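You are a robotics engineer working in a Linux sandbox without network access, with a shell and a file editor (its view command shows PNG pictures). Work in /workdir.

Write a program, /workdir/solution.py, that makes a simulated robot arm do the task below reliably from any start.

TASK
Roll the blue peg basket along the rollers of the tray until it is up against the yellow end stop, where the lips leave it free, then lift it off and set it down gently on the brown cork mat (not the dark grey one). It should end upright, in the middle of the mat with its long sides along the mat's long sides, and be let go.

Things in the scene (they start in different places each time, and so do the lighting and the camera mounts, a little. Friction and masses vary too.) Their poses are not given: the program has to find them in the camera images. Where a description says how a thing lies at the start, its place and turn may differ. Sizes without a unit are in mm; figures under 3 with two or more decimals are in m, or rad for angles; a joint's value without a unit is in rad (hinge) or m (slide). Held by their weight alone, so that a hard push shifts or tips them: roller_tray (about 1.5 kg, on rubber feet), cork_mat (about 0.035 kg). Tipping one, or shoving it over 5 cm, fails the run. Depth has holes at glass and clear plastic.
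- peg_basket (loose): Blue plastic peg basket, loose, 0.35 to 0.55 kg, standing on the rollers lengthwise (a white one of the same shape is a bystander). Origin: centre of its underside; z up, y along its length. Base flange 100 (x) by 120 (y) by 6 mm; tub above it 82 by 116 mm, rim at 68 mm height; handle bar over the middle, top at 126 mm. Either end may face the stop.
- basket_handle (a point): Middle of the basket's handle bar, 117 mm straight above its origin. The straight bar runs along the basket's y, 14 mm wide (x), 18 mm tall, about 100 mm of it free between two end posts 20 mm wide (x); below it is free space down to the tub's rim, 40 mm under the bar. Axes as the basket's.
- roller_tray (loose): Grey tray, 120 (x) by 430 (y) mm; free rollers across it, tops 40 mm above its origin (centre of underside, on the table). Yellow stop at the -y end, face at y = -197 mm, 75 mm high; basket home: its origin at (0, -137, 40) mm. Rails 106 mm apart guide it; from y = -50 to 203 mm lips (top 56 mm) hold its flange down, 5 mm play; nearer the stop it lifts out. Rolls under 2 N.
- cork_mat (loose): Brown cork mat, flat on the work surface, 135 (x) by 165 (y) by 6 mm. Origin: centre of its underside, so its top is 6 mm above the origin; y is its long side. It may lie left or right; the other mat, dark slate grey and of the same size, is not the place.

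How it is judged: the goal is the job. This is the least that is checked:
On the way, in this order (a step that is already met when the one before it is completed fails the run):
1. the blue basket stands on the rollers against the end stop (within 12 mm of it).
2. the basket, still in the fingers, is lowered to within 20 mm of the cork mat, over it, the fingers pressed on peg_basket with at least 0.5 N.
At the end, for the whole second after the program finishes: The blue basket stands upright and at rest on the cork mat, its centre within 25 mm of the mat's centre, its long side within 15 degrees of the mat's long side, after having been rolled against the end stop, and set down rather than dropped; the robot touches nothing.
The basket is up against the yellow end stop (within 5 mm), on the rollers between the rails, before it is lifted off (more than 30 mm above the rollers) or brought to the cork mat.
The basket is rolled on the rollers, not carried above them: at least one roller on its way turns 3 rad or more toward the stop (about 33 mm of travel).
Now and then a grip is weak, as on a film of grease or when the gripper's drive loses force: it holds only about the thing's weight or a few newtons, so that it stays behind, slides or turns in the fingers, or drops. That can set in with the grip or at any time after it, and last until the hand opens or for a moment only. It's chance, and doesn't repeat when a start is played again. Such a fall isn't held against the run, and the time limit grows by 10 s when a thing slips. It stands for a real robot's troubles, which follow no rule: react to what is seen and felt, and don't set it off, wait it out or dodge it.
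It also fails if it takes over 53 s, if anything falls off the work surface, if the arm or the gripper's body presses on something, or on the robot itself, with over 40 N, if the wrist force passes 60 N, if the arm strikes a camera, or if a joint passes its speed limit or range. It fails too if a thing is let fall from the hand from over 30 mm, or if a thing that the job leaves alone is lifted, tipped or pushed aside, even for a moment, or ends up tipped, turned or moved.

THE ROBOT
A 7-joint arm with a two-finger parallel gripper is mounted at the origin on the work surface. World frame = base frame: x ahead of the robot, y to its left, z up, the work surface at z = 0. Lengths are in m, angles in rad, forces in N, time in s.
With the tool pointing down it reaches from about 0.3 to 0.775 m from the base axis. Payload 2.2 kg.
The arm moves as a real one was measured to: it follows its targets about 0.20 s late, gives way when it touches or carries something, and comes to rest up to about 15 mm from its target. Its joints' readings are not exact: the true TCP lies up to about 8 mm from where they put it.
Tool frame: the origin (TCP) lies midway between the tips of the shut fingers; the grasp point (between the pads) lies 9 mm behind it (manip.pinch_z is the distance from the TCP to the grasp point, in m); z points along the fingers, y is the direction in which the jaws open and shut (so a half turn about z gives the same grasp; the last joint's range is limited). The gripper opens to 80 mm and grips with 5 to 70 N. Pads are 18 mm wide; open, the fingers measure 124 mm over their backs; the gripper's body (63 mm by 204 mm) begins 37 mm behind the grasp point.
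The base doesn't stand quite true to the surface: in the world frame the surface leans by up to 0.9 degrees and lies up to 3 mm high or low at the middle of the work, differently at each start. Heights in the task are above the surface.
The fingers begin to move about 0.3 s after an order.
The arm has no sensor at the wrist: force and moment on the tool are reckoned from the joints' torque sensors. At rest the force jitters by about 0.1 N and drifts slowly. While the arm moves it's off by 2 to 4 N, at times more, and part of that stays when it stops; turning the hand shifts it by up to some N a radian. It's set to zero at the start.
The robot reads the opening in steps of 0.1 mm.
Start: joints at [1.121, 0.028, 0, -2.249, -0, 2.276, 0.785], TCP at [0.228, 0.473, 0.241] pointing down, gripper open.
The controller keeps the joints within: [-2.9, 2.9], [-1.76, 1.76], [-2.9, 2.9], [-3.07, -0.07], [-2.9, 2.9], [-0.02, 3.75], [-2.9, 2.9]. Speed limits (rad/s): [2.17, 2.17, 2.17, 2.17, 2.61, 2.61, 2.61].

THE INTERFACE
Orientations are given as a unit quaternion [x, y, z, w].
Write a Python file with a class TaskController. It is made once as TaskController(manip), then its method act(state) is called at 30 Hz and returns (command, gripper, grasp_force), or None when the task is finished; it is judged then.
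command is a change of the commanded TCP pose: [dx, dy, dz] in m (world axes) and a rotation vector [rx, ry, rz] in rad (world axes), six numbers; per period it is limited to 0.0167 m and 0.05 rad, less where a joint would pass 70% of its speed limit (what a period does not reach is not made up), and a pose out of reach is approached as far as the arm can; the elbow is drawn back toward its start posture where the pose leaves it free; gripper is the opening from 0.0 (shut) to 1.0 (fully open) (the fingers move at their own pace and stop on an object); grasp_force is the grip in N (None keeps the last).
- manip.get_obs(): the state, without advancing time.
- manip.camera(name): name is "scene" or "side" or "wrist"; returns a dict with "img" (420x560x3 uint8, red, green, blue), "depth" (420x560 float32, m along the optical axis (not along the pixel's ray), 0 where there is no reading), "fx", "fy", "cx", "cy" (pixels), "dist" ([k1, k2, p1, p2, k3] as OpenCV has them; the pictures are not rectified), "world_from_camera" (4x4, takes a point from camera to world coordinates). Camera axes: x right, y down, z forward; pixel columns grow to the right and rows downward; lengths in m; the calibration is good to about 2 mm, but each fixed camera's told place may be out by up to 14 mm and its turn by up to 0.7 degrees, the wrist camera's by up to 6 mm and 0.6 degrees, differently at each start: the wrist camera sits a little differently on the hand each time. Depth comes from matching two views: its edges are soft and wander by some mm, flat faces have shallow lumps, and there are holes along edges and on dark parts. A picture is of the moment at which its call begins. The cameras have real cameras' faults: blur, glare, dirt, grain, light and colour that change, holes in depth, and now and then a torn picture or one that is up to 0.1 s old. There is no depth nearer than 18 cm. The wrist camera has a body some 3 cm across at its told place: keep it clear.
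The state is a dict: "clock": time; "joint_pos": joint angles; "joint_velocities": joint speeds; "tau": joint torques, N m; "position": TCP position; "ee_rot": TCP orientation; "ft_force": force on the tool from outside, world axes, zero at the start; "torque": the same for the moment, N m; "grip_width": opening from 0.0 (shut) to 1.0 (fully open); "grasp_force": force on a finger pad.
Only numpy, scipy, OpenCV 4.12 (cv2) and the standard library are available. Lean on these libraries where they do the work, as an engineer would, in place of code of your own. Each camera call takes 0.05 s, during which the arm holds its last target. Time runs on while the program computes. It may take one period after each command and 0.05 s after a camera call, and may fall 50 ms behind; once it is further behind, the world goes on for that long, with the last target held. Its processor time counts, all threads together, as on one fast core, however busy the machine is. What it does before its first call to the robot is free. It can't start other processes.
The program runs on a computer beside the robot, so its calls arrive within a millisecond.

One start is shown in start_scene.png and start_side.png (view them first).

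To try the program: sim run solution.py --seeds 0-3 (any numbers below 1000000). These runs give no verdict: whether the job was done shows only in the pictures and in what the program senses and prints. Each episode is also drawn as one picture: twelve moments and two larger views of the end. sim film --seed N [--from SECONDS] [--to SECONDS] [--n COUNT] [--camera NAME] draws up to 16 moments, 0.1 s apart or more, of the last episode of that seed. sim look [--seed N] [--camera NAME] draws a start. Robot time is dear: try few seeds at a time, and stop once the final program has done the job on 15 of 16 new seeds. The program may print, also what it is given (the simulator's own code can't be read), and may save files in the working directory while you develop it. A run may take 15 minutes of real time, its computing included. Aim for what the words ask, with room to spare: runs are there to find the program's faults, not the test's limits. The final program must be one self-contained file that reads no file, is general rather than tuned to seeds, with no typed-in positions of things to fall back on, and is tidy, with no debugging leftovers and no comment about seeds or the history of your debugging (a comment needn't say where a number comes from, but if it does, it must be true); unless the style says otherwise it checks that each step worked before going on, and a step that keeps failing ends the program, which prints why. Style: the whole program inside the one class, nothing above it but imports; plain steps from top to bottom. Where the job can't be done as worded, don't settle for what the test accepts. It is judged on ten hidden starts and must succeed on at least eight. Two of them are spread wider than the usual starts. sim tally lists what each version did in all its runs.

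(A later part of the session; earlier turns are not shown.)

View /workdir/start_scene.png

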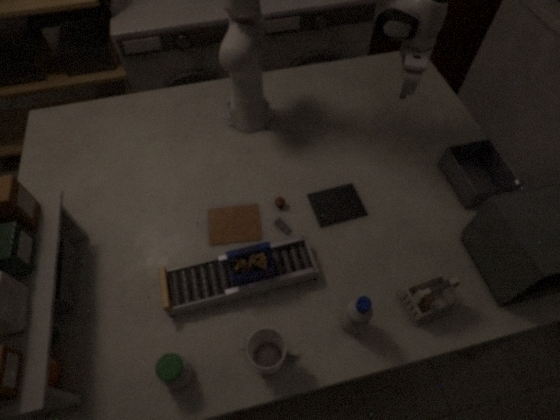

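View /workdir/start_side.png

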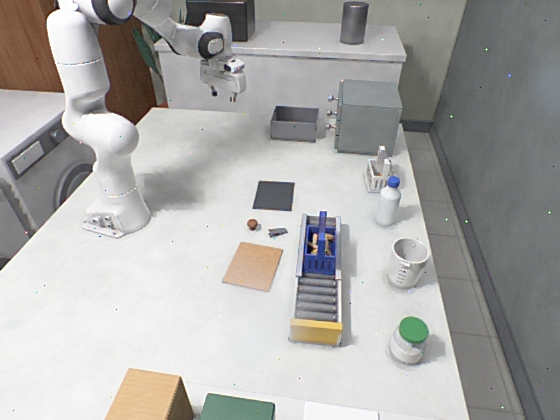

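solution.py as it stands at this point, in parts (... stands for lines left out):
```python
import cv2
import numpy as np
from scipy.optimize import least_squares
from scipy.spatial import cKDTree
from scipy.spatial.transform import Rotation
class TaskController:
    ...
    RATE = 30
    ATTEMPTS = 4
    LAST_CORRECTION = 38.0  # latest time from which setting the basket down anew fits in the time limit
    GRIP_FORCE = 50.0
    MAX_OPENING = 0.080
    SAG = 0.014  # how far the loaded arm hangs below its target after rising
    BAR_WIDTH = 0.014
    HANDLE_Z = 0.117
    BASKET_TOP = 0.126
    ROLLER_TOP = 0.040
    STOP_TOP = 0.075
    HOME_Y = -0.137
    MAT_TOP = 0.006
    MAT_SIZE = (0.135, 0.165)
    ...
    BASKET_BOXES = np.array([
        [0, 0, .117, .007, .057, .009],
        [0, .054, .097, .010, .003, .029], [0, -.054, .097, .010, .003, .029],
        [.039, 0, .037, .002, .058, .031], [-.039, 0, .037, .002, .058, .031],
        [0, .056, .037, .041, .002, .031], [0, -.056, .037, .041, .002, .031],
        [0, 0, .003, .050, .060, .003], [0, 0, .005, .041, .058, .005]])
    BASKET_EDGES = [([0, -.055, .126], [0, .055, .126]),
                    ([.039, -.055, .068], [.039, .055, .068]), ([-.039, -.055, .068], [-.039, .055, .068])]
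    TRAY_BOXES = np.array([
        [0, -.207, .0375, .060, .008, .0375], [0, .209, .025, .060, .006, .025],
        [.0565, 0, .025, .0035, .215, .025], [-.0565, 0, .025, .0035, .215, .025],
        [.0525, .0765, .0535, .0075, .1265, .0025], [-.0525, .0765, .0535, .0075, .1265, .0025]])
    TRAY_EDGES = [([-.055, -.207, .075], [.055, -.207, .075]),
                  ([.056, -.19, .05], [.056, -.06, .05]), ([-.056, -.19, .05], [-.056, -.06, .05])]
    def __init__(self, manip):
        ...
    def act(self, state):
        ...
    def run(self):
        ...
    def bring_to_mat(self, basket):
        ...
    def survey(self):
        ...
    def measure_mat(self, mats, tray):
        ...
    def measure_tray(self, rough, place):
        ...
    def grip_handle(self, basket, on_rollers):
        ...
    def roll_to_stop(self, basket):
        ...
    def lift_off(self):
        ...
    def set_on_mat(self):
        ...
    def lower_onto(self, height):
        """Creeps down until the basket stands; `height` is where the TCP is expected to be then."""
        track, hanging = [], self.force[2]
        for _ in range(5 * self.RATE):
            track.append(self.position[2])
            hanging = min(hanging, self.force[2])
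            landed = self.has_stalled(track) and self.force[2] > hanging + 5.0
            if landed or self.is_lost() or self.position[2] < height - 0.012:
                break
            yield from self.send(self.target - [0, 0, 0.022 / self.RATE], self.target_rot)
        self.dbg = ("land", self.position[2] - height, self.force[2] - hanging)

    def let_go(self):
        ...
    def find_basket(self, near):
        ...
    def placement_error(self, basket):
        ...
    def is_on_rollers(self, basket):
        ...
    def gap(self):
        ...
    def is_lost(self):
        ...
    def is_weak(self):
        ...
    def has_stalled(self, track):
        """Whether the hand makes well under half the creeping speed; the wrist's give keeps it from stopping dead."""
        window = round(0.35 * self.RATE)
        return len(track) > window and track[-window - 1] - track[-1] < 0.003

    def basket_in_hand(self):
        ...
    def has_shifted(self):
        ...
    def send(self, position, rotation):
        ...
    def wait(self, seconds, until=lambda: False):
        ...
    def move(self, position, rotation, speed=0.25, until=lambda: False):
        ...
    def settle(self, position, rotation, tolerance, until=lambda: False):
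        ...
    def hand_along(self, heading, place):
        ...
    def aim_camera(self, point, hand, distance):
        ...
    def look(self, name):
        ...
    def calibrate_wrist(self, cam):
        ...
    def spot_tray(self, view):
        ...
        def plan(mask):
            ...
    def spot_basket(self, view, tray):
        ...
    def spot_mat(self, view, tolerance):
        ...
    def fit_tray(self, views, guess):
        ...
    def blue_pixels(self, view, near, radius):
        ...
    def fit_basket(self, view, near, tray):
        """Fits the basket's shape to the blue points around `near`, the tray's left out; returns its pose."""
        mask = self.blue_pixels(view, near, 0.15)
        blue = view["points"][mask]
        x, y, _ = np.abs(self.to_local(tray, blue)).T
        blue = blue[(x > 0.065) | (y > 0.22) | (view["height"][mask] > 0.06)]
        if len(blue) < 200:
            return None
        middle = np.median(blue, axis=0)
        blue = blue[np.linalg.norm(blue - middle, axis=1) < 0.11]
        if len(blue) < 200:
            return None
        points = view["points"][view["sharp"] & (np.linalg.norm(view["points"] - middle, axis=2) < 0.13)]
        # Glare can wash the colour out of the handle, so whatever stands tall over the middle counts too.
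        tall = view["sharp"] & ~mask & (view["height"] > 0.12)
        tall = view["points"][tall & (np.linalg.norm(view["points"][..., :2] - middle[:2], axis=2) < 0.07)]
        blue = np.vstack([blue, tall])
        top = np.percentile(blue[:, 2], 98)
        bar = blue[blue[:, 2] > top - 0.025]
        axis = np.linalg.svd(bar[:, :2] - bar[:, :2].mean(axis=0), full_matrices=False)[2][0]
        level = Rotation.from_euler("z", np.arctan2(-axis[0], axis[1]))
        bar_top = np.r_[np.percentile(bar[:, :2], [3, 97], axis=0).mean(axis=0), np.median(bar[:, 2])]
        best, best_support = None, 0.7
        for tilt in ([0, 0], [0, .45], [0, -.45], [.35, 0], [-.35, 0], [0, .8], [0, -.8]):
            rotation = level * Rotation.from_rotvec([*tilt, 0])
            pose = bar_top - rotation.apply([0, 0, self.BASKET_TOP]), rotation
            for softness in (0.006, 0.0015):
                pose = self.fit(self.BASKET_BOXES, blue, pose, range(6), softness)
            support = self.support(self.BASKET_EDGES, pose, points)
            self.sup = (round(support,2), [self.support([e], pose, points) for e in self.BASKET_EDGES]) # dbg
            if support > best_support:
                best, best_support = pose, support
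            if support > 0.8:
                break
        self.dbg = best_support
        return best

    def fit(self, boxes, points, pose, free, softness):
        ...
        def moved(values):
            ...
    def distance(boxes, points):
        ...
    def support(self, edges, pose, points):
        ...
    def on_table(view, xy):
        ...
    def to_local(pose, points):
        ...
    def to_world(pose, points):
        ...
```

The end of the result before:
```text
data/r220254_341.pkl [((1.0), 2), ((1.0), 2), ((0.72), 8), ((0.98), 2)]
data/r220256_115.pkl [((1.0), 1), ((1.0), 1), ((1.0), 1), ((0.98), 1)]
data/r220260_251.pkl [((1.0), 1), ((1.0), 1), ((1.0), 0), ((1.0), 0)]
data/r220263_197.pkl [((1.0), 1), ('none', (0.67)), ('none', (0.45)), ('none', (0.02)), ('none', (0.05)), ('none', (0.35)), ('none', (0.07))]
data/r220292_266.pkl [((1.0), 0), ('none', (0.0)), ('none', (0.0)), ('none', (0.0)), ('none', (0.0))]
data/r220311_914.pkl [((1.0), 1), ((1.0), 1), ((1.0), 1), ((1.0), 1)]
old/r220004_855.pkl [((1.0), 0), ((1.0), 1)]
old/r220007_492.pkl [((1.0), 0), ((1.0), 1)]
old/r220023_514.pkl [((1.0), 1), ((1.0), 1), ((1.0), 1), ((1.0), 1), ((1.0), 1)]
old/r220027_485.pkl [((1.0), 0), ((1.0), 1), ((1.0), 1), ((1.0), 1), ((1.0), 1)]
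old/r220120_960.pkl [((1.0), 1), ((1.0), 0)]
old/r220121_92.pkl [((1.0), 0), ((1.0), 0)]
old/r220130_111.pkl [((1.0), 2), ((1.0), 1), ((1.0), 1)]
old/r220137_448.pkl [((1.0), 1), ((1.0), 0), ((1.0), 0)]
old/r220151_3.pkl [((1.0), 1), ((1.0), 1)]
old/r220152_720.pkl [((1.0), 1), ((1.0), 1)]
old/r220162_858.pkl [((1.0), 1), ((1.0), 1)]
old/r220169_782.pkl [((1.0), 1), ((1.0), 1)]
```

```bash
cd /workdir; python3 - <<'E'
s=open('solution.py').read()
s=s.replace("None, 0.7\n","None, 0.78\n").replace("if support > 0.8:","if support > 0.9:")
s=s.replace("self.force[2] > hanging + 5.0","self.force[2] - hanging > (5.0 if track[-1] < height + 0.012 else 10.0)")
open('work.py','w').write(s)
E
grep -v dbg work.py > solution.py; mv data/* old; cat work.py wrap.txt drop.txt | sed 's/^DELAYS=.*/DELAYS=[5,6,7,8,10,12]/' > dev.py; sim run dev.py --seeds 22 | grep -v -e drawn -e match;  sim run dev.py --seeds 26-28 | grep -v -e drawn -e match; cat solution.py
```

```text
seed 22: ran (39.2 s, 0.63 s of it while the program computed)
  peaks (forces smoothed over 0.04 s; joint_speed as a share of its limit): {'wrist_N': 5.16, 'joint_speed': 0.49}
  printed:
      6.5 tray [1. 1. 1.]
      16.4 stop 0.0008 3.2533 [-0.7663  2.1858  2.0636]
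    drop delay 5
      19.1 land 0.0984 0.0
      21.3 found [ 0.     -0.1111  0.0448] [   0.4902    0.0617 -177.3091]
    At 21.3 s: the basket dropped on the way to the mat.
      27.4 stop 0.0016 3.1844 [-1.1446  3.9861  1.0351]
      35.0 land 0.0003 5.0807
      37.7 found [-0.1387  0.3921  0.0078] [ -0.2482   0.9046 173.931 ]
    Done: the basket stands 6 mm from the mat's middle, turned 0 and tilted 1 degrees.
    log data/r220480_251.pkl
1 run
seed 26: ran (45.63 s, 1.44 s of it while the program computed)
  peaks (forces smoothed over 0.04 s; joint_speed as a share of its limit): {'wrist_N': 6.36, 'joint_speed': 0.45}
  printed:
      6.3 tray [1. 1. 1.]
      16.4 stop -0.012 4.6488 [-1.2019  5.5092  1.5978]
      19.4 found [-0.0027 -0.1357  0.0465] [   1.542    -0.3389 -178.0935]
    At 19.4 s: the basket slid in the fingers while rolling.
      24.9 stop -0.0013 3.3251 [0.6986 3.3654 3.7767]
    drop delay 10
      27.7 land 0.0989 0.0
      30.0 found [-0.0006 -0.0941  0.056 ] [  -5.9127   -2.025  -171.9299]
    At 30.0 s: the basket dropped on the way to the mat.
      41.4 land 0.0049 6.9986
      44.1 found [-0.1831  0.2668  0.0096] [  0.6011   0.9725 177.4858]
    Done: the basket stands 5 mm from the mat's middle, turned 1 and tilted 1 degrees.
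    log data/r220544_440.pkl
seed 27: ran (37.58 s, 0.63 s of it while the program computed)
  peaks (forces smoothed over 0.04 s; joint_speed as a share of its limit): {'wrist_N': 6.49, 'joint_speed': 0.43}
  printed:
      6.4 tray [1. 1. 1.]
      16.2 stop -0.0022 3.2363 [-1.922   7.9401  1.4071]
    drop delay 10
      19.2 land 0.0996 0.0
      21.4 found [-0.0009 -0.0896  0.0531] [  -6.8446    0.1984 -176.8865]
    At 21.4 s: the basket dropped on the way to the mat.
      33.4 land 0.0071 5.1819
      36.1 found [-0.1029  0.3901  0.0123] [ -0.8637   2.1384 174.8327]
    Done: the basket stands 11 mm from the mat's middle, turned 1 and tilted 2 degrees.
    log data/r220527_580.pkl
seed 28: ran (34.88 s, 1.45 s of it while the program computed)
  peaks (forces smoothed over 0.04 s; joint_speed as a share of its limit): {'wrist_N': 6.61, 'joint_speed': 0.45}
  printed:
      5.2 tray [1. 1. 1.]
      13.2 stop -0.0056 3.1306 [-1.1376  5.0988  1.4847]
    drop delay 10
      16.1 land 0.1001 0.0
      20.3 found [-0.0176 -0.0815  0.0575] [ -1.3987  -9.4913 171.568 ]
    At 20.3 s: the basket dropped on the way to the mat.
      30.7 land 0.0042 5.3679
      33.4 found [-0.1735  0.1385  0.0119] [  -0.5777    2.6    -174.5172]
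    Done: the basket stands 11 mm from the mat's middle, turned 1 and tilted 3 degrees.
    log data/r220524_531.pkl
3 run
import cv2
import numpy as np
from scipy.optimize import least_squares
from scipy.spatial import cKDTree
from scipy.spatial.transform import Rotation


class TaskController:
    """Rolls the blue basket to the end stop, lifts it out and sets it on the cork mat."""

    RATE = 30
    ATTEMPTS = 4
    LAST_CORRECTION = 38.0  # latest time from which setting the basket down anew fits in the time limit
    GRIP_FORCE = 50.0
    MAX_OPENING = 0.080
    SAG = 0.014  # how far the loaded arm hangs below its target after rising
    BAR_WIDTH = 0.014
    HANDLE_Z = 0.117
    BASKET_TOP = 0.126
    ROLLER_TOP = 0.040
    STOP_TOP = 0.075
    HOME_Y = -0.137
    MAT_TOP = 0.006
    MAT_SIZE = (0.135, 0.165)
    # Shapes as boxes (centre, half sizes) and as the top edges that a view from above must show.
    BASKET_BOXES = np.array([
        [0, 0, .117, .007, .057, .009],
        [0, .054, .097, .010, .003, .029], [0, -.054, .097, .010, .003, .029],
        [.039, 0, .037, .002, .058, .031], [-.039, 0, .037, .002, .058, .031],
        [0, .056, .037, .041, .002, .031], [0, -.056, .037, .041, .002, .031],
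        [0, 0, .003, .050, .060, .003], [0, 0, .005, .041, .058, .005]])
    BASKET_EDGES = [([0, -.055, .126], [0, .055, .126]),
                    ([.039, -.055, .068], [.039, .055, .068]), ([-.039, -.055, .068], [-.039, .055, .068])]
    TRAY_BOXES = np.array([
        [0, -.207, .0375, .060, .008, .0375], [0, .209, .025, .060, .006, .025],
        [.0565, 0, .025, .0035, .215, .025], [-.0565, 0, .025, .0035, .215, .025],
        [.0525, .0765, .0535, .0075, .1265, .0025], [-.0525, .0765, .0535, .0075, .1265, .0025]])
    TRAY_EDGES = [([-.055, -.207, .075], [.055, -.207, .075]),
                  ([.056, -.19, .05], [.056, -.06, .05]), ([-.056, -.19, .05], [-.056, -.06, .05])]

    def __init__(self, manip):
        self.manip = manip
        self.opening = 1.0
        self.rays = {}
        self.mount = None
        self.brightest = 0.0
        self.camera_shift = 0.0
        self.reached_stop = False
        # Height of the TCP above the basket's underside when the pads are on the bar.
        self.hang = self.HANDLE_Z - manip.pinch_z - 0.002
        self.steps = self.run()

    def act(self, state):
        self.state = state
        self.position = np.array(state["position"])
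        self.rotation = Rotation.from_quat(state["ee_rot"])
        self.force = np.array(state["ft_force"])
        try:
            return next(self.steps, None)
        except RuntimeError as reason:
            print("Giving up:", reason)
            return None

    # ---------------------------------------------------------------- the job

    def run(self):
        self.target, self.target_rot = self.position, self.rotation
        tray, place, mats = yield from self.survey()
        self.mat = yield from self.measure_mat(mats, tray)
        self.tray, basket = yield from self.measure_tray(tray, place)
        for _ in range(self.ATTEMPTS):
            trouble = yield from self.bring_to_mat(basket)
            place = self.position - self.rotation.apply([0, 0, -self.hang])
            yield from self.let_go()
            basket = yield from self.find_basket(place)
            if not trouble:
                offset, turn, tilt = self.placement_error(basket)
                result = (f"the basket stands {1000 * offset:.0f} mm from the mat's middle, "
                          f"turned {turn:.0f} and tilted {tilt:.0f} degrees")
                if offset < 0.016 and turn < 9 and tilt < 6:
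                    print(f"Done: {result}.")
                    return
                if self.state["clock"] > self.LAST_CORRECTION:
                    raise RuntimeError(f"{result}, with no time left to correct it")
                trouble = result
            print(f"At {self.state['clock']:.1f} s: {trouble}.")
        raise RuntimeError(f"{trouble}, after {self.ATTEMPTS} attempts")

    def bring_to_mat(self, basket):
        """One attempt, from gripping to setting down. Like its steps, it returns what went wrong, if anything."""
        on_rollers = not self.reached_stop or self.is_on_rollers(basket)
        trouble = yield from self.grip_handle(basket, on_rollers)
        if not trouble and on_rollers:
            trouble = yield from self.roll_to_stop(basket)
        if not trouble:
            trouble = yield from self.lift_off()
        if not trouble:
            trouble = yield from self.set_on_mat()
        return trouble

    def survey(self):
        """Rough tray pose, basket place and mat candidates from the fixed cameras."""
        self.look("wrist")
        tray, place, mats = None, None, []
        for _ in range(3):
            for view in filter(None, (self.look("side"), self.look("scene"))):
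                if place is None:
                    tray = self.spot_tray(view)
                    place = tray and self.spot_basket(view, tray)
                mats += filter(None, [self.spot_mat(view, 0.07)])
            if place is not None and mats:
                return tray, place, mats
            yield from self.wait(0.3)
        raise RuntimeError("the fixed cameras show no " + ("tray with a basket" if place is None else "cork mat"))

    def measure_mat(self, mats, tray):
        for centre, _ in mats[:3]:
            yield from self.aim_camera(centre, self.hand_along(tray[1], centre), 0.42)
            for tolerance in (0.012, 0.02, 0.035):
                view = self.look("wrist")
                mat = view and self.spot_mat(view, tolerance)
                if mat:
                    return mat
                yield from self.wait(0.1)
        raise RuntimeError("the wrist camera can't find the cork mat")

    def measure_tray(self, rough, place):
        """Exact poses of tray and basket from two wrist views; the last try expects the stop at the other end."""
        hand = self.hand_along(rough[1], rough[0])
        for turn in (0, 0, np.pi):
            rough = rough[0], rough[1] * Rotation.from_euler("z", turn)
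            yield from self.aim_camera(self.to_world(rough, [0, self.HOME_Y, 0.06]), hand, 0.36)
            at_stop = self.look("wrist")
            yield from self.aim_camera(place + [0, 0, 0.09], hand, 0.32)
            at_basket = self.look("wrist")
            tray = at_stop and at_basket and self.fit_tray([at_stop, at_basket], rough)
            basket = tray and self.fit_basket(at_basket, place, tray)
            if basket:
                return tray, basket
        raise RuntimeError("the wrist camera can't make out the " + ("basket" if tray else "tray"))

    def grip_handle(self, basket, on_rollers):
        up = basket[1].apply([0, 0, 1])
        tilt = np.arccos(up[2])
        if tilt > np.radians(50):
            raise RuntimeError("the basket has fallen over")
        handle = self.to_world(basket, [0, 0, self.HANDLE_Z])
        hand = self.hand_along(self.tray[1] if on_rollers else basket[1], handle)
        if not on_rollers and tilt > np.radians(3):
            hand = Rotation.align_vectors([up], [[0, 0, 1]])[0] * hand
        goal = handle + hand.apply([0, 0, self.HANDLE_Z - self.hang])
        yield from self.move(goal - hand.apply([0, 0, 0.05]), hand)
        yield from self.move(goal, hand, speed=0.1)
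        yield from self.settle(goal, hand, 0.0015)
        self.tare = self.force
        self.opening = 0.0
        yield from self.wait(1.6, until=lambda: self.state["grasp_force"] > 0.9 * self.GRIP_FORCE)
        yield from self.wait(0.2)
        if abs(self.gap() - self.BAR_WIDTH) > 0.004:
            return "the fingers did not close on the handle bar"
        if self.is_weak():
            return "the grip is weak"
        self.gripped_view = self.basket_in_hand()
        return None

    def roll_to_stop(self, basket):
        """Draws the basket to the stop, resting on the rollers and yielding to the rails, until it stalls there."""
        across, back = self.tray[1].apply([[1, 0, 0], [0, 1, 0]])
        home = self.position @ back - (self.to_local(self.tray, basket[0])[1] - self.HOME_Y)
        yield from self.move(self.target - [0, 0, 0.004], self.target_rot)
        track, drag, speed = [], [0.0], 0.0
        for _ in range(12 * self.RATE):
            to_go = self.position @ back - home
            load = self.force - self.tare
            track.append(to_go)
            if self.is_weak():
                return "the grip gave way while rolling"
            if to_go < -0.015:
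                return "the hand passed the stop without the basket meeting it"
            if to_go > 0.008 and not self.has_stalled(track):
                drag.append(load @ back)
            push = load @ back - np.median(drag[-15:])
            if to_go < 0.005 and push > (3.0 if self.has_stalled(track) else 5.5):
                break
            if self.has_stalled(track) and push > 7.0:
                break
            speed = min(speed + 0.008, np.clip(1.2 * (to_go - 0.01), 0.02, 0.10))
            sideways = np.clip(load @ across - np.clip(load @ across, -1, 1), -4, 4)
            upward = np.clip(load[2] - np.clip(load[2], 0.5, 2.5), -4, 4)
            velocity = -speed * back + 0.003 * (sideways * across + [0, 0, upward])
            yield from self.send(self.target + velocity / self.RATE, self.target_rot)
        else:
            return "the basket did not get to the stop in time"
        yield from self.move(self.position - 0.003 * back, self.target_rot)
        if to_go > 0.010:
            return "the basket jammed short of the stop"
        if self.has_shifted():
            return "the basket slid in the fingers while rolling"
        self.reached_stop = True
        return None

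    def lift_off(self):
        """Takes the weight, sees that the basket came along, and raises it above the stop; else puts it back."""
        start = self.position[2]
        top = max(self.mat[0][2] + 0.09 + self.hang, start + 0.035)
        yield from self.move(self.target + [0, 0, self.SAG + 0.012], self.target_rot, speed=0.05, until=self.is_weak)
        yield from self.wait(0.3, until=self.is_weak)
        slid = self.is_weak() or self.has_shifted()
        if not slid:
            raised = np.r_[self.target[:2], top + self.SAG]
            yield from self.move(raised, self.target_rot, speed=0.1, until=self.is_weak)
            yield from self.wait(0.6, until=lambda: self.position[2] > top - 0.008 or self.is_weak())
            slid = self.is_weak()
        if not slid and self.position[2] > top - 0.015:
            return None
        yield from self.move(np.r_[self.target[:2], start + 0.01], self.target_rot, speed=0.1, until=self.is_lost)
        yield from self.lower_onto(start)
        return "the grip gave way at the lift" if slid else "the basket would not lift clear"

    def set_on_mat(self):
        centre, heading = self.mat
        hand = self.hand_along(heading, centre)
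        hover = centre + [0, 0, self.hang + 0.02]
        yield from self.move(np.r_[centre[:2], self.target[2]], hand, speed=0.2, until=self.is_lost)
        yield from self.wait(0.15, until=self.is_lost)
        yield from self.move(hover + [0, 0, 0.006], hand, speed=0.1, until=self.is_lost)
        yield from self.settle(hover, hand, 0.004, until=self.is_lost)
        yield from self.lower_onto(centre[2] + self.hang)
        return "the basket dropped on the way to the mat" if self.is_lost() else None

    def lower_onto(self, height):
        """Creeps down until the basket stands; `height` is where the TCP is expected to be then."""
        track, hanging = [], self.force[2]
        for _ in range(5 * self.RATE):
            track.append(self.position[2])
            hanging = min(hanging, self.force[2])
            landed = self.has_stalled(track) and self.force[2] - hanging > (5.0 if track[-1] < height + 0.012 else 10.0)
            if landed or self.is_lost() or self.position[2] < height - 0.012:
                break
            yield from self.send(self.target - [0, 0, 0.022 / self.RATE], self.target_rot)

    def let_go(self):
        """Eases off, opens the fingers and backs away along them."""
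< truncated lines 302-374 >
....as_rotvec()
        shift *= min(1.0, 0.016 / (np.linalg.norm(shift) + 1e-9))
        turn *= min(1.0, 0.045 / (np.linalg.norm(turn) + 1e-9))
        self.target = self.target + shift
        self.target_rot = Rotation.from_rotvec(turn) * self.target_rot
        yield np.r_[shift, turn], self.opening, self.GRIP_FORCE

    def wait(self, seconds, until=lambda: False):
        for _ in range(round(seconds * self.RATE)):
            if until():
                return
            yield from self.send(self.target, self.target_rot)

    def move(self, position, rotation, speed=0.25, until=lambda: False):
        """Straight, smooth move, slow enough that the controller's joint speed limit doesn't cut it short."""
        start, start_rot = self.target, self.target_rot
        turn = (rotation * start_rot.inv()).as_rotvec()
        swing = np.arctan2(position[1], position[0]) - np.arctan2(start[1], start[0])
        seconds = max(0.3, np.linalg.norm(position - start) / speed, np.linalg.norm(turn) / 0.8,
                      abs(turn[2] - swing) / 1.0, abs(swing) / 0.8)
        count = int(np.ceil(seconds * self.RATE))
        for u in np.arange(1, count + 1) / count:
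            if until():
                return
            s = u * u * (3 - 2 * u)
            yield from self.send(start + s * (position - start), Rotation.from_rotvec(s * turn) * start_rot)

    def settle(self, position, rotation, tolerance, until=lambda: False):
        """Works off the error with which the arm comes to rest."""
        yield from self.wait(0.3, until)
        for _ in range(2 * self.RATE):
            error = position - self.position
            turn = (rotation * self.rotation.inv()).as_rotvec()
            if until() or max(np.linalg.norm(error), 0.1 * np.linalg.norm(turn)) < tolerance:
                return
            yield from self.send(self.target + 0.08 * error, Rotation.from_rotvec(0.08 * turn) * self.target_rot)

    def hand_along(self, heading, place):
        """Hand pointing down, jaws across a thing's y axis: the nearer of the two turns that the last joint allows."""
        x, y, _ = heading.apply([0, 1, 0])
        now = np.arctan2(*self.target_rot.apply([1, 0, 0])[1::-1])
        neutral = np.arctan2(place[1], place[0]) + np.pi / 4
        yaws = np.arctan2(y, x) + np.pi * np.arange(-2, 3)
        yaws = yaws[np.abs(yaws - neutral) < 2.2]
        return Rotation.from_euler("xz", [np.pi, yaws[np.cos(yaws - now).argmax()]])

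    def aim_camera(self, point, hand, distance):
        """Puts `point` a little above the middle of the wrist picture, and lets the arm come to rest."""
        goal = point - hand.apply(self.mount[:3, 3] + distance * (self.mount[:3, 2] - 0.08 * self.mount[:3, 1]))
        reach = np.hypot(*goal[:2])
        goal[:2] *= np.clip(reach, 0.32, 0.74) / reach
        yield from self.move(goal, hand)
        yield from self.wait(0.55)

    # ---------------------------------------------------------------- seeing

    def look(self, name):
        """Takes a picture: world points, their heights above the table, white-balanced log colours."""
        cam = self.manip.camera(name)
        depth = cam["depth"]
        pose = np.array(cam["world_from_camera"])
        if name not in self.rays:
            rows, cols = np.indices(depth.shape, dtype=np.float32)
            matrix = np.array([[cam["fx"], 0, cam["cx"]], [0, cam["fy"], cam["cy"]], [0, 0, 1]])
            flat = cv2.undistortPoints(np.dstack([cols, rows]).reshape(-1, 1, 2), matrix, np.array(cam["dist"], float))
            self.rays[name] = np.dstack([flat.reshape(*depth.shape, 2), np.ones_like(rows)])
        eye = pose[:3, 3]
        if name == "wrist":
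            self.calibrate_wrist(cam)
            eye = eye + self.camera_shift * pose[:3, 0]
        rays = self.rays[name] @ pose[:3, :3].T
        points = eye + rays * depth[..., None]
        reach = np.hypot(points[..., 0], points[..., 1])
        valid = (depth > 0) & (reach > 0.15) & (reach < 1.0) & (points[..., 0] > 0)

        sample = points[::5, ::5][valid[::5, ::5]]
        design = np.c_[sample[:, :2], np.ones(len(sample))]
        plane = np.zeros(3)
        for band in (0.03, 0.015, 0.008, 0.004, 0.003):
            near = np.abs(sample[:, 2] - design @ plane) < band
            if near.sum() < 200:
                return None
            plane = np.linalg.lstsq(design[near], sample[near, 2], rcond=None)[0]
        height = np.where(valid, points[..., 2] - points[..., :2] @ plane[:2] - plane[2], np.nan)

        img = cv2.GaussianBlur(cam["img"].astype(np.float32), (0, 0), 1.2)
        white = np.median(img[::5, ::5][np.abs(height[::5, ::5]) < 0.004], axis=0)
        red, green, blue = cv2.split(np.log(img / (white + 1e-3) + 0.04))
        smear = cv2.morphologyEx(depth, cv2.MORPH_GRADIENT, np.ones((2, 2), np.uint8)) > 0.015 * depth
        return dict(eye=eye, rays=rays, points=points, plane=plane, height=height, sharp=valid & ~smear,
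                    red=red, green=green, blue=blue)

    def calibrate_wrist(self, cam):
        """Finds the wrist camera's true sideways place from where it sees the open finger pads."""
        if self.mount is None:
            hand = np.eye(4)
            hand[:3, :3], hand[:3, 3] = self.rotation.as_matrix(), self.position
            self.mount = np.linalg.inv(hand) @ cam["world_from_camera"]
        if self.state["grip_width"] < 0.99:
            return
        grey = cv2.GaussianBlur(cam["img"].astype(np.float32).mean(axis=2), (0, 0), 1.5)[-80:-30]
        middle = int(cam["cx"]) + 20
        grey /= np.percentile(grey[:, middle - 100:middle + 100], 75) + 1e-3
        self.brightest = np.maximum(self.brightest, grey)
        dark = self.brightest < 0.6
        left, right = middle - dark[:, middle::-1].argmax(axis=1), middle + dark[:, middle:].argmax(axis=1)
        gap = right - left
        pads = np.abs(gap / cam["fx"] - 0.69) < 0.06
        if pads.sum() >= 15:
            off_axis = np.median(((left + right) / 2 - cam["cx"])[pads] / gap[pads]) * self.MAX_OPENING
            self.camera_shift = np.clip(-off_axis - self.mount[1, 3], -0.007, 0.007)

    def spot_tray(self, view):
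        """Slides and turns a plan of the tray over a fixed camera's view; returns its rough pose."""
        cell, corner, shape = 0.01, np.array([0.0, -1.0]), (101, 201)

        def plan(mask):
            grid = np.zeros(shape, np.float32)
            grid[tuple(np.round((view["points"][mask][:, :2] - corner) / cell).astype(int).T)] = 1
            return grid

        height = view["height"]
        yellowish = (view["green"] - view["blue"] > 0.25) & (view["red"] > view["green"] - 0.05)
        table = plan(height < 0.012)
        deck = plan((height > 0.025) & (height < 0.065))
        yellow = plan(yellowish & (height > 0.045) & (height < 0.085))
        i, j = np.mgrid[-26:27, -26:27] * cell
        best, best_score = None, 150
        for yaw in np.radians(np.arange(0, 360, 4)):
            x, y = np.abs(i * np.cos(yaw) + j * np.sin(yaw)), j * np.cos(yaw) - i * np.sin(yaw)
            inside = (x < 0.06) & (np.abs(y) < 0.215)
            margin = (x < 0.09) & (np.abs(y) < 0.245) & ~inside
            stop = (x < 0.06) & (np.abs(y + 0.207) < 0.02)
            score = (cv2.filter2D(deck - table, -1, inside - 0.5 * margin, borderType=cv2.BORDER_CONSTANT)
                     + cv2.filter2D(yellow, -1, 4.0 * stop, borderType=cv2.BORDER_CONSTANT))
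            if score.max() > best_score:
                best_score = score.max()
                centre = corner + cell * np.array(np.unravel_index(score.argmax(), shape))
                best = self.on_table(view, centre), Rotation.from_euler("z", yaw)
        return best

    def spot_basket(self, view, tray):
        """Rough origin of the basket: the tall thing between the tray's rails."""
        local = self.to_local(tray, view["points"][(view["height"] > 0.095) & (view["height"] < 0.18)])
        local = local[(np.abs(local[:, 0]) < 0.06) & (np.abs(local[:, 1]) < 0.22)]
        if len(local) < 40:
            return None
        return self.to_world(tray, [0, np.percentile(local[:, 1], [4, 96]).mean(), self.ROLLER_TOP])

    def spot_mat(self, view, tolerance):
        """Pose of the top of the cork mat: the brownest flat patch of about the right size."""
        warmth = view["red"] - view["blue"]
        flat = cv2.dilate((np.abs(view["height"]) < 0.014).astype(np.uint8), np.ones((7, 7), np.uint8)) > 0
        flat &= ~(view["height"] > 0.016)
        normal = np.r_[-view["plane"][:2], 1]
        best, best_score = None, 0
        for threshold in (0.2, 0.3, 0.45, 0.7):
            mask = ((warmth > threshold) & flat).astype(np.uint8)
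            mask = cv2.morphologyEx(mask, cv2.MORPH_OPEN, np.ones((5, 5), np.uint8))
            _, labels, stats, _ = cv2.connectedComponentsWithStats(mask)
            for label in np.flatnonzero(stats[1:, cv2.CC_STAT_AREA] > 300) + 1:
                patch = labels == label
                rays = view["rays"][patch]
                ranges = (view["plane"][2] + self.MAT_TOP - view["eye"] @ normal) / (rays @ normal)
                points = view["eye"] + rays * ranges[:, None]
                centre, sides, angle = cv2.minAreaRect(points[:, :2].astype(np.float32))
                misfit = np.abs(np.sort(sides) - self.MAT_SIZE).sum()
                brown = np.median(warmth[patch])
                score = (brown - 0.3) * (2 * tolerance - misfit)
                if misfit < tolerance and score > best_score:
                    yaw = np.radians(angle) + (np.pi / 2 if sides[0] > sides[1] else 0)
                    best_score = score
                    best = self.on_table(view, centre) + [0, 0, self.MAT_TOP], Rotation.from_euler("z", yaw)
        return best

    def fit_tray(self, views, guess):
        """Fits the rails, lips and stop to wrist views; returns the tray's pose."""
        clouds = []
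        for view in views:
            mask = view["sharp"] & (view["height"] > 0.045) & (view["height"] < 0.08)
            clouds.append(np.c_[view["points"][mask][:, :2], view["height"][mask]])
        points = np.vstack(clouds)
        pose = np.r_[guess[0][:2], 0], guess[1]
        x, y, z = (self.to_local(pose, points) - self.TRAY_BOXES[0, :3] * [1, 1, 0]).T
        stop_top = (np.abs(x) < 0.09) & (np.abs(y) < 0.06) & (np.abs(z - self.STOP_TOP) < 0.003)
        if stop_top.sum() < 100:
            return None
        pose = self.to_world(pose, [np.percentile(x[stop_top], [5, 95]).mean(), np.median(y[stop_top]), 0]), pose[1]
        for band, softness in ((0.02, 0.004), (0.006, 0.002)):
            near = points[self.distance(self.TRAY_BOXES, self.to_local(pose, points)) < band]
            if len(near) < 300:
                return None
            pose = self.fit(self.TRAY_BOXES, near, pose, [0, 1, 5], softness)
        return pose if all(self.support([edge], pose, points) > 0.5 for edge in self.TRAY_EDGES) else None

    def blue_pixels(self, view, near, radius):
        blue = view["blue"] - np.maximum(view["red"], view["green"]) > 0.15
        return (blue & view["sharp"] & (view["height"] > 0.012) & (view["height"] < 0.22)
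                & (np.linalg.norm(view["points"][..., :2] - near[:2], axis=2) < radius))

    def fit_basket(self, view, near, tray):
        """Fits the basket's shape to the blue points around `near`, the tray's left out; returns its pose."""
        mask = self.blue_pixels(view, near, 0.15)
        blue = view["points"][mask]
        x, y, _ = np.abs(self.to_local(tray, blue)).T
        blue = blue[(x > 0.065) | (y > 0.22) | (view["height"][mask] > 0.06)]
        if len(blue) < 200:
            return None
        middle = np.median(blue, axis=0)
        blue = blue[np.linalg.norm(blue - middle, axis=1) < 0.11]
        if len(blue) < 200:
            return None
        points = view["points"][view["sharp"] & (np.linalg.norm(view["points"] - middle, axis=2) < 0.13)]
        # Glare can wash the colour out of the handle, so whatever stands tall over the middle counts too.
        tall = view["sharp"] & ~mask & (view["height"] > 0.12)
        tall = view["points"][tall & (np.linalg.norm(view["points"][..., :2] - middle[:2], axis=2) < 0.07)]
        blue = np.vstack([blue, tall])
        top = np.percentile(blue[:, 2], 98)
        bar = blue[blue[:, 2] > top - 0.025]
        axis = np.linalg.svd(bar[:, :2] - bar[:, :2].mean(axis=0), full_matrices=False)[2][0]
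        level = Rotation.from_euler("z", np.arctan2(-axis[0], axis[1]))
        bar_top = np.r_[np.percentile(bar[:, :2], [3, 97], axis=0).mean(axis=0), np.median(bar[:, 2])]
        best, best_support = None, 0.78
        for tilt in ([0, 0], [0, .45], [0, -.45], [.35, 0], [-.35, 0], [0, .8], [0, -.8]):
            rotation = level * Rotation.from_rotvec([*tilt, 0])
            pose = bar_top - rotation.apply([0, 0, self.BASKET_TOP]), rotation
            for softness in (0.006, 0.0015):
                pose = self.fit(self.BASKET_BOXES, blue, pose, range(6), softness)
            support = self.support(self.BASKET_EDGES, pose, points)
            if support > best_support:
                best, best_support = pose, support
            if support > 0.9:
                break
        return best

    def fit(self, boxes, points, pose, free, softness):
        """Robust fit of a shape made of boxes; `free` picks among x, y, z and the turns about them."""
        points = points[::len(points) // 900 + 1]
        pivot = points.mean(axis=0)

        def moved(values):
            change = np.zeros(6)
            change[list(free)] = values
            turn = Rotation.from_rotvec(change[3:] * 10)
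            return pivot + turn.apply(pose[0] - pivot) + change[:3], turn * pose[1]

        result = least_squares(lambda values: self.distance(boxes, self.to_local(moved(values), points)),
                               np.zeros(len(free)), loss="cauchy", f_scale=softness, x_scale=0.01, max_nfev=25,
                               ftol=1e-4)
        return moved(result.x)

    @staticmethod
    def distance(boxes, points):
        """Signed distance of points from the nearest of the boxes."""
        beyond = np.abs(points[:, None] - boxes[:, :3]) - boxes[:, 3:]
        return (np.linalg.norm(np.maximum(beyond, 0), axis=2) + np.minimum(beyond.max(axis=2), 0)).min(axis=1)

    def support(self, edges, pose, points):
        """Share of a shape's top edges along which points were seen."""
        marks = np.vstack([np.linspace(a, b, 20) for a, b in edges])
        return np.mean(cKDTree(points).query(self.to_world(pose, marks))[0] < 0.005)

    @staticmethod
    def on_table(view, xy):
        return np.r_[xy[0], xy[1], view["plane"] @ [xy[0], xy[1], 1]]

    @staticmethod
    def to_local(pose, points):
        return (points - pose[0]) @ pose[1].as_matrix()

    @staticmethod
    def to_world(pose, points):
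        return pose[0] + pose[1].apply(points)
```

```bash
cd /workdir; python3 - <<'E'
s=open('work.py').read()
s=s.replace("self.position - self.rotation.apply([0, 0, -self.hang])","self.position + self.rotation.apply([0, 0, self.hang])").replace("makes well under half","makes under half")
s=s.replace('''            landed = self.has_stalled(track) and self.force[2] - hanging > (5.0 if track[-1] < height + 0.012 else 10.0)
''','''            needed = 5.0 if self.position[2] < height + 0.012 else 10.0
            landed = self.has_stalled(track) and self.force[2] - hanging > needed
''')
s=s.replace('''        pads = np.abs(gap / cam["fx"] - 0.69) < 0.06
''','''        pads = np.abs(gap / cam["fx"] - 0.69) < 0.06  # rows with the gap of two pads some 115 mm away
''')
open('work.py','w').write(s)
E
grep -v dbg work.py > solution.py; grep -n -i -e dbg -e seed -e 'self.sup ' solution.py; sim run solution.py --seeds 100-107
```

```text
seed 100: ran (26.52 s, 0.55 s of it while the program computed)
  peaks (forces smoothed over 0.04 s; joint_speed as a share of its limit): {'wrist_N': 5.37, 'joint_speed': 0.45}
  printed:
    Done: the basket stands 5 mm from the mat's middle, turned 1 and tilted 1 degrees.
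seed 101: ran (26.19 s, 0.49 s of it while the program computed)
  peaks (forces smoothed over 0.04 s; joint_speed as a share of its limit): {'wrist_N': 4.84, 'joint_speed': 0.63}
  printed:
    Done: the basket stands 7 mm from the mat's middle, turned 1 and tilted 2 degrees.
seed 102: ran (32.92 s, 0.47 s of it while the program computed)
  peaks (forces smoothed over 0.04 s; joint_speed as a share of its limit): {'wrist_N': 5.2, 'joint_speed': 0.4}
  printed:
    At 13.1 s: the grip is weak.
    Done: the basket stands 8 mm from the mat's middle, turned 0 and tilted 2 degrees.
seed 103: ran (27.92 s, 0.55 s of it while the program computed)
  peaks (forces smoothed over 0.04 s; joint_speed as a share of its limit): {'wrist_N': 6.54, 'joint_speed': 0.52}
  printed:
    Done: the basket stands 13 mm from the mat's middle, turned 0 and tilted 3 degrees.
seed 104: ran (26.12 s, 0.48 s of it while the program computed)
  peaks (forces smoothed over 0.04 s; joint_speed as a share of its limit): {'wrist_N': 5.41, 'joint_speed': 0.52}
  printed:
    Done: the basket stands 6 mm from the mat's middle, turned 0 and tilted 1 degrees.
seed 105: ran (24.75 s, 0.52 s of it while the program computed)
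  peaks (forces smoothed over 0.04 s; joint_speed as a share of its limit): {'wrist_N': 5.0, 'joint_speed': 0.53}
  printed:
    Done: the basket stands 6 mm from the mat's middle, turned 1 and tilted 1 degrees.
seed 106: ran (23.42 s, 0.59 s of it while the program computed)
  peaks (forces smoothed over 0.04 s; joint_speed as a share of its limit): {'wrist_N': 5.97, 'joint_speed': 0.47}
  printed:
    Done: the basket stands 5 mm from the mat's middle, turned 0 and tilted 1 degrees.
seed 107: ran (25.66 s, 0.53 s of it while the program computed)
  peaks (forces smoothed over 0.04 s; joint_speed as a share of its limit): {'wrist_N': 4.97, 'joint_speed': 0.6}
  printed:
    Done: the basket stands 3 mm from the mat's middle, turned 1 and tilted 1 degrees.
seed 100 drawn, picture: /workdir/pics/film_39_100.png
seed 101 drawn, picture: /workdir/pics/film_39_101.png
seed 102 drawn, picture: /workdir/pics/film_39_102.png
seed 103 drawn, picture: /workdir/pics/film_39_103.png
seed 104 drawn, picture: /workdir/pics/film_39_104.png
seed 105 drawn, picture: /workdir/pics/film_39_105.png
seed 106 drawn, picture: /workdir/pics/film_39_106.png
seed 107 drawn, picture: /workdir/pics/film_39_107.png
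8 run
```

```bash
cd /workdir; sim run solution.py --seeds 108-115 | grep -v drawn; python3 - <<'E'
import cv2,glob,numpy as np
I=[cv2.resize(cv2.imread(sorted(glob.glob(f'pics/film_*_{s}.png'))[-1])[675:],None,fx=.62,fy=.62,interpolation=cv2.INTER_AREA) for s in range(100,116)]
I+=[I[0]*0]*2
cv2.imwrite('m1.png',np.vstack([np.hstack(I[i:i+3]) for i in range(0,18,3)]))
E
```

View /workdir/m1.png

View /workdir/pics/film_39_103.png

```text
seed 108: ran (34.08 s, 0.45 s of it while the program computed)
  peaks (forces smoothed over 0.04 s; joint_speed as a share of its limit): {'wrist_N': 5.74, 'joint_speed': 0.45}
  printed:
    At 15.0 s: the grip gave way while rolling.
    Done: the basket stands 10 mm from the mat's middle, turned 1 and tilted 2 degrees.
seed 109: ran (25.0 s, 0.53 s of it while the program computed)
  peaks (forces smoothed over 0.04 s; joint_speed as a share of its limit): {'wrist_N': 7.71, 'joint_speed': 0.58}
  printed:
    Done: the basket stands 11 mm from the mat's middle, turned 2 and tilted 2 degrees.
seed 110: ran (40.24 s, 0.59 s of it while the program computed)
  peaks (forces smoothed over 0.04 s; joint_speed as a share of its limit): {'wrist_N': 6.54, 'joint_speed': 0.38}
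  printed:
    At 16.6 s: the grip gave way while rolling.
    At 22.3 s: the grip is weak.
    Done: the basket stands 6 mm from the mat's middle, turned 1 and tilted 1 degrees.
seed 111: ran (25.2 s, 0.53 s of it while the program computed)
  peaks (forces smoothed over 0.04 s; joint_speed as a share of its limit): {'wrist_N': 6.18, 'joint_speed': 0.48}
  printed:
    Done: the basket stands 8 mm from the mat's middle, turned 1 and tilted 1 degrees.
seed 112: ran (25.52 s, 0.42 s of it while the program computed)
  peaks (forces smoothed over 0.04 s; joint_speed as a share of its limit): {'wrist_N': 7.38, 'joint_speed': 0.38}
  printed:
    Done: the basket stands 9 mm from the mat's middle, turned 1 and tilted 2 degrees.
seed 113: ran (27.79 s, 0.42 s of it while the program computed)
  peaks (forces smoothed over 0.04 s; joint_speed as a share of its limit): {'wrist_N': 5.23, 'joint_speed': 0.47}
  printed:
    Done: the basket stands 10 mm from the mat's middle, turned 0 and tilted 1 degrees.
seed 114: ran (27.11 s, 0.41 s of it while the program computed)
  peaks (forces smoothed over 0.04 s; joint_speed as a share of its limit): {'wrist_N': 6.29, 'joint_speed': 0.44}
  printed:
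    Done: the basket stands 10 mm from the mat's middle, turned 0 and tilted 1 degrees.
seed 115: ran (25.5 s, 0.53 s of it while the program computed)
  peaks (forces smoothed over 0.04 s; joint_speed as a share of its limit): {'wrist_N': 5.76, 'joint_speed': 0.63}
  printed:
    Done: the basket stands 5 mm from the mat's middle, turned 2 and tilted 1 degrees.
8 run
```

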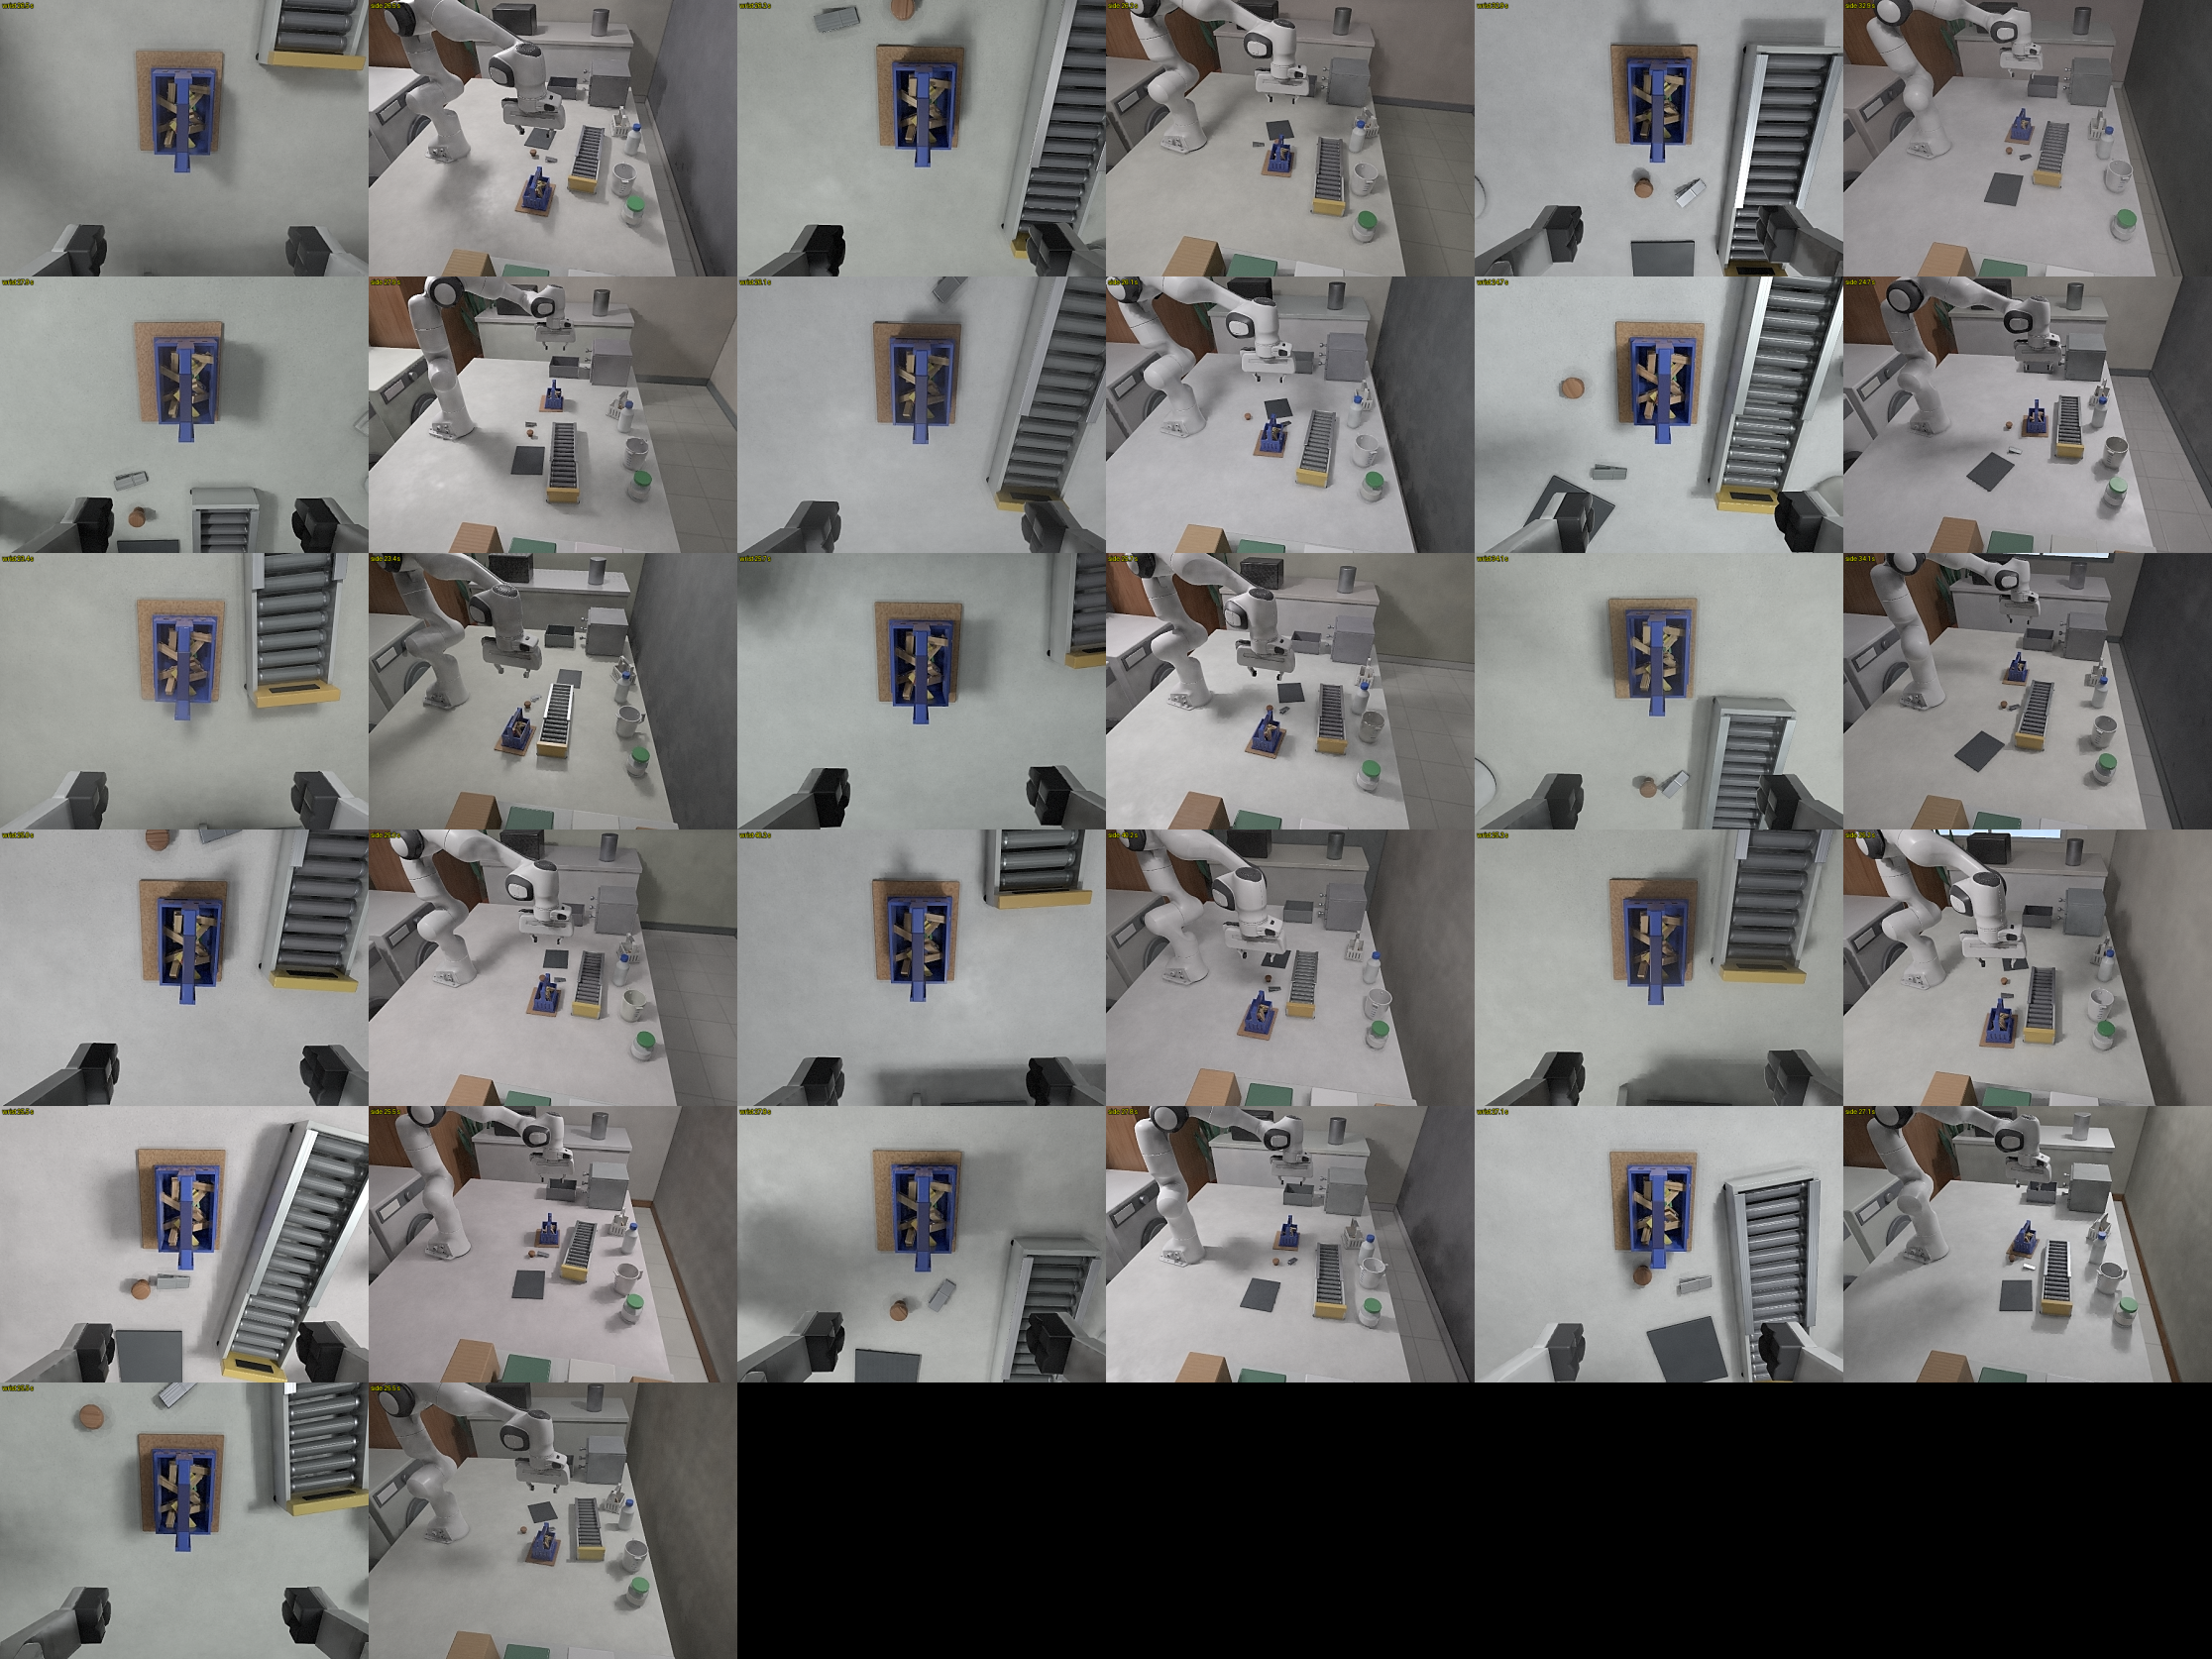

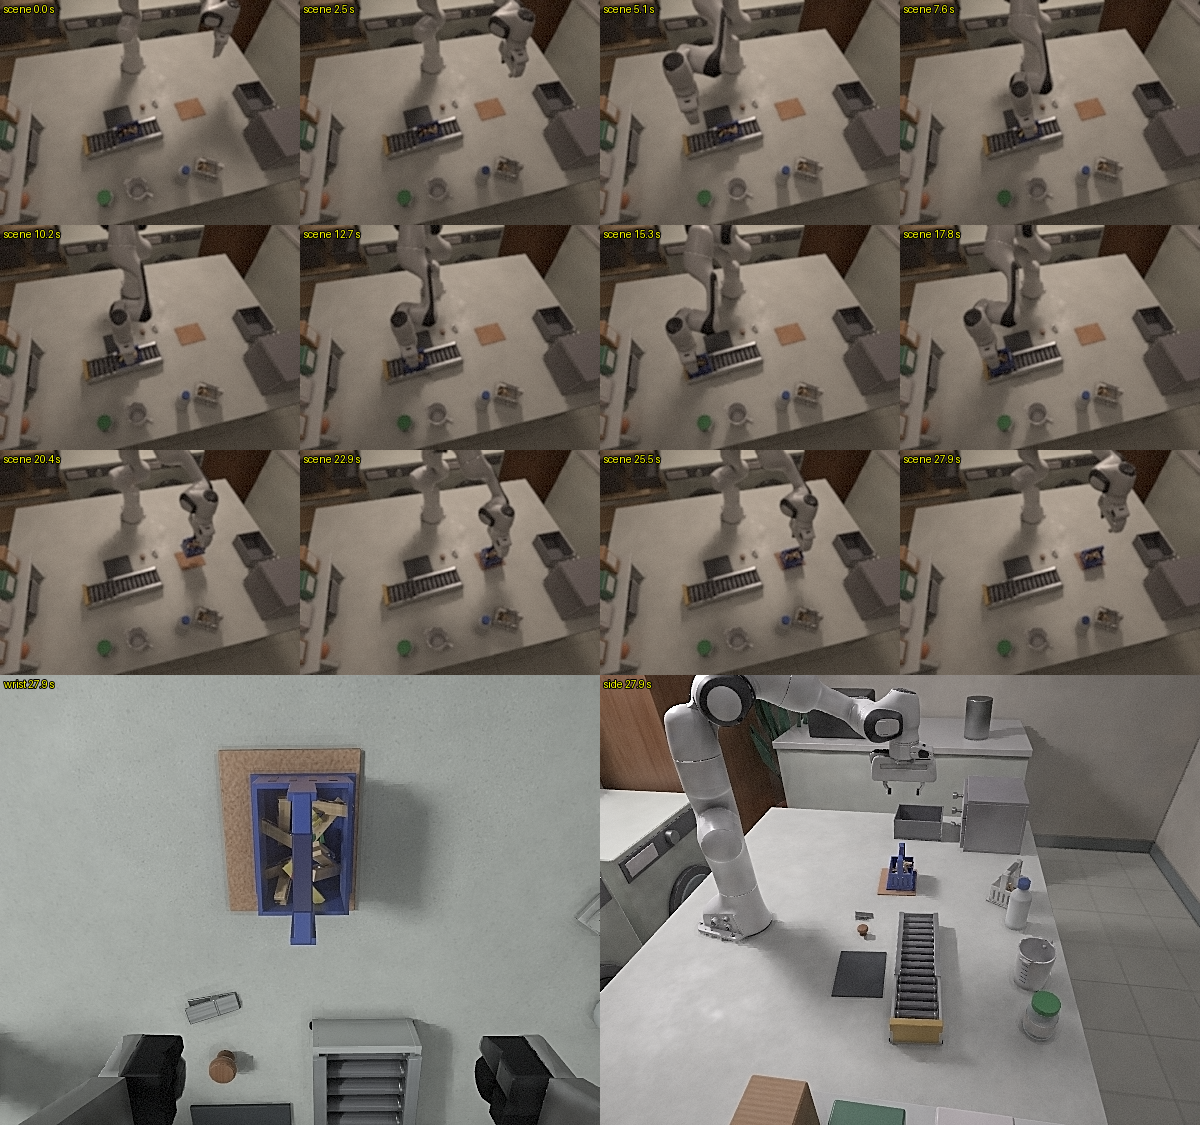

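```bash
cd /workdir; sim tally | cut -c1-220; rm -rf data old edit*.py t?.py v.py pl.py off.py probe.py dev.py work.py wrap.txt drop.txt m?.png __pycache__; ls
```

```text
version 1, probe.py: 3 runs, on seeds 1-3; peak wrist force 2 N, highest fall 0 mm, largest shift of a thing to be left alone 0 mm
version 2, dev.py: 4 runs, on seeds 4-7; peak wrist force 4 N, highest fall 0 mm, largest shift of a thing to be left alone 0 mm
version 3, dev.py: 2 runs, on seeds 6-7; peak wrist force 12 N, highest fall 0 mm, largest shift of a thing to be left alone 0 mm
version 4, dev.py: 4 runs, on seeds 6-9; peak wrist force 6 N, highest fall 0 mm, largest shift of a thing to be left alone 0 mm
version 5, dev.py: 8 runs, on seeds 10-17; peak wrist force 8 N, highest fall 0 mm, largest shift of a thing to be left alone 0 mm
version 6, dev.py: 6 runs, on seeds 20-25; peak wrist force 11 N, highest fall 69 mm, largest shift of a thing to be left alone 13 mm
version 7, dev.py: 4 runs, on seeds 22,26-28; peak wrist force 7 N, highest fall 40 mm, largest shift of a thing to be left alone 0 mm
version 8, solution.py as it stands: 16 runs, on seeds 100-115; peak wrist force 8 N, highest fall 0 mm, largest shift of a thing to be left alone 0 mm
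pics
solution.py
start_scene.png
start_side.png
```

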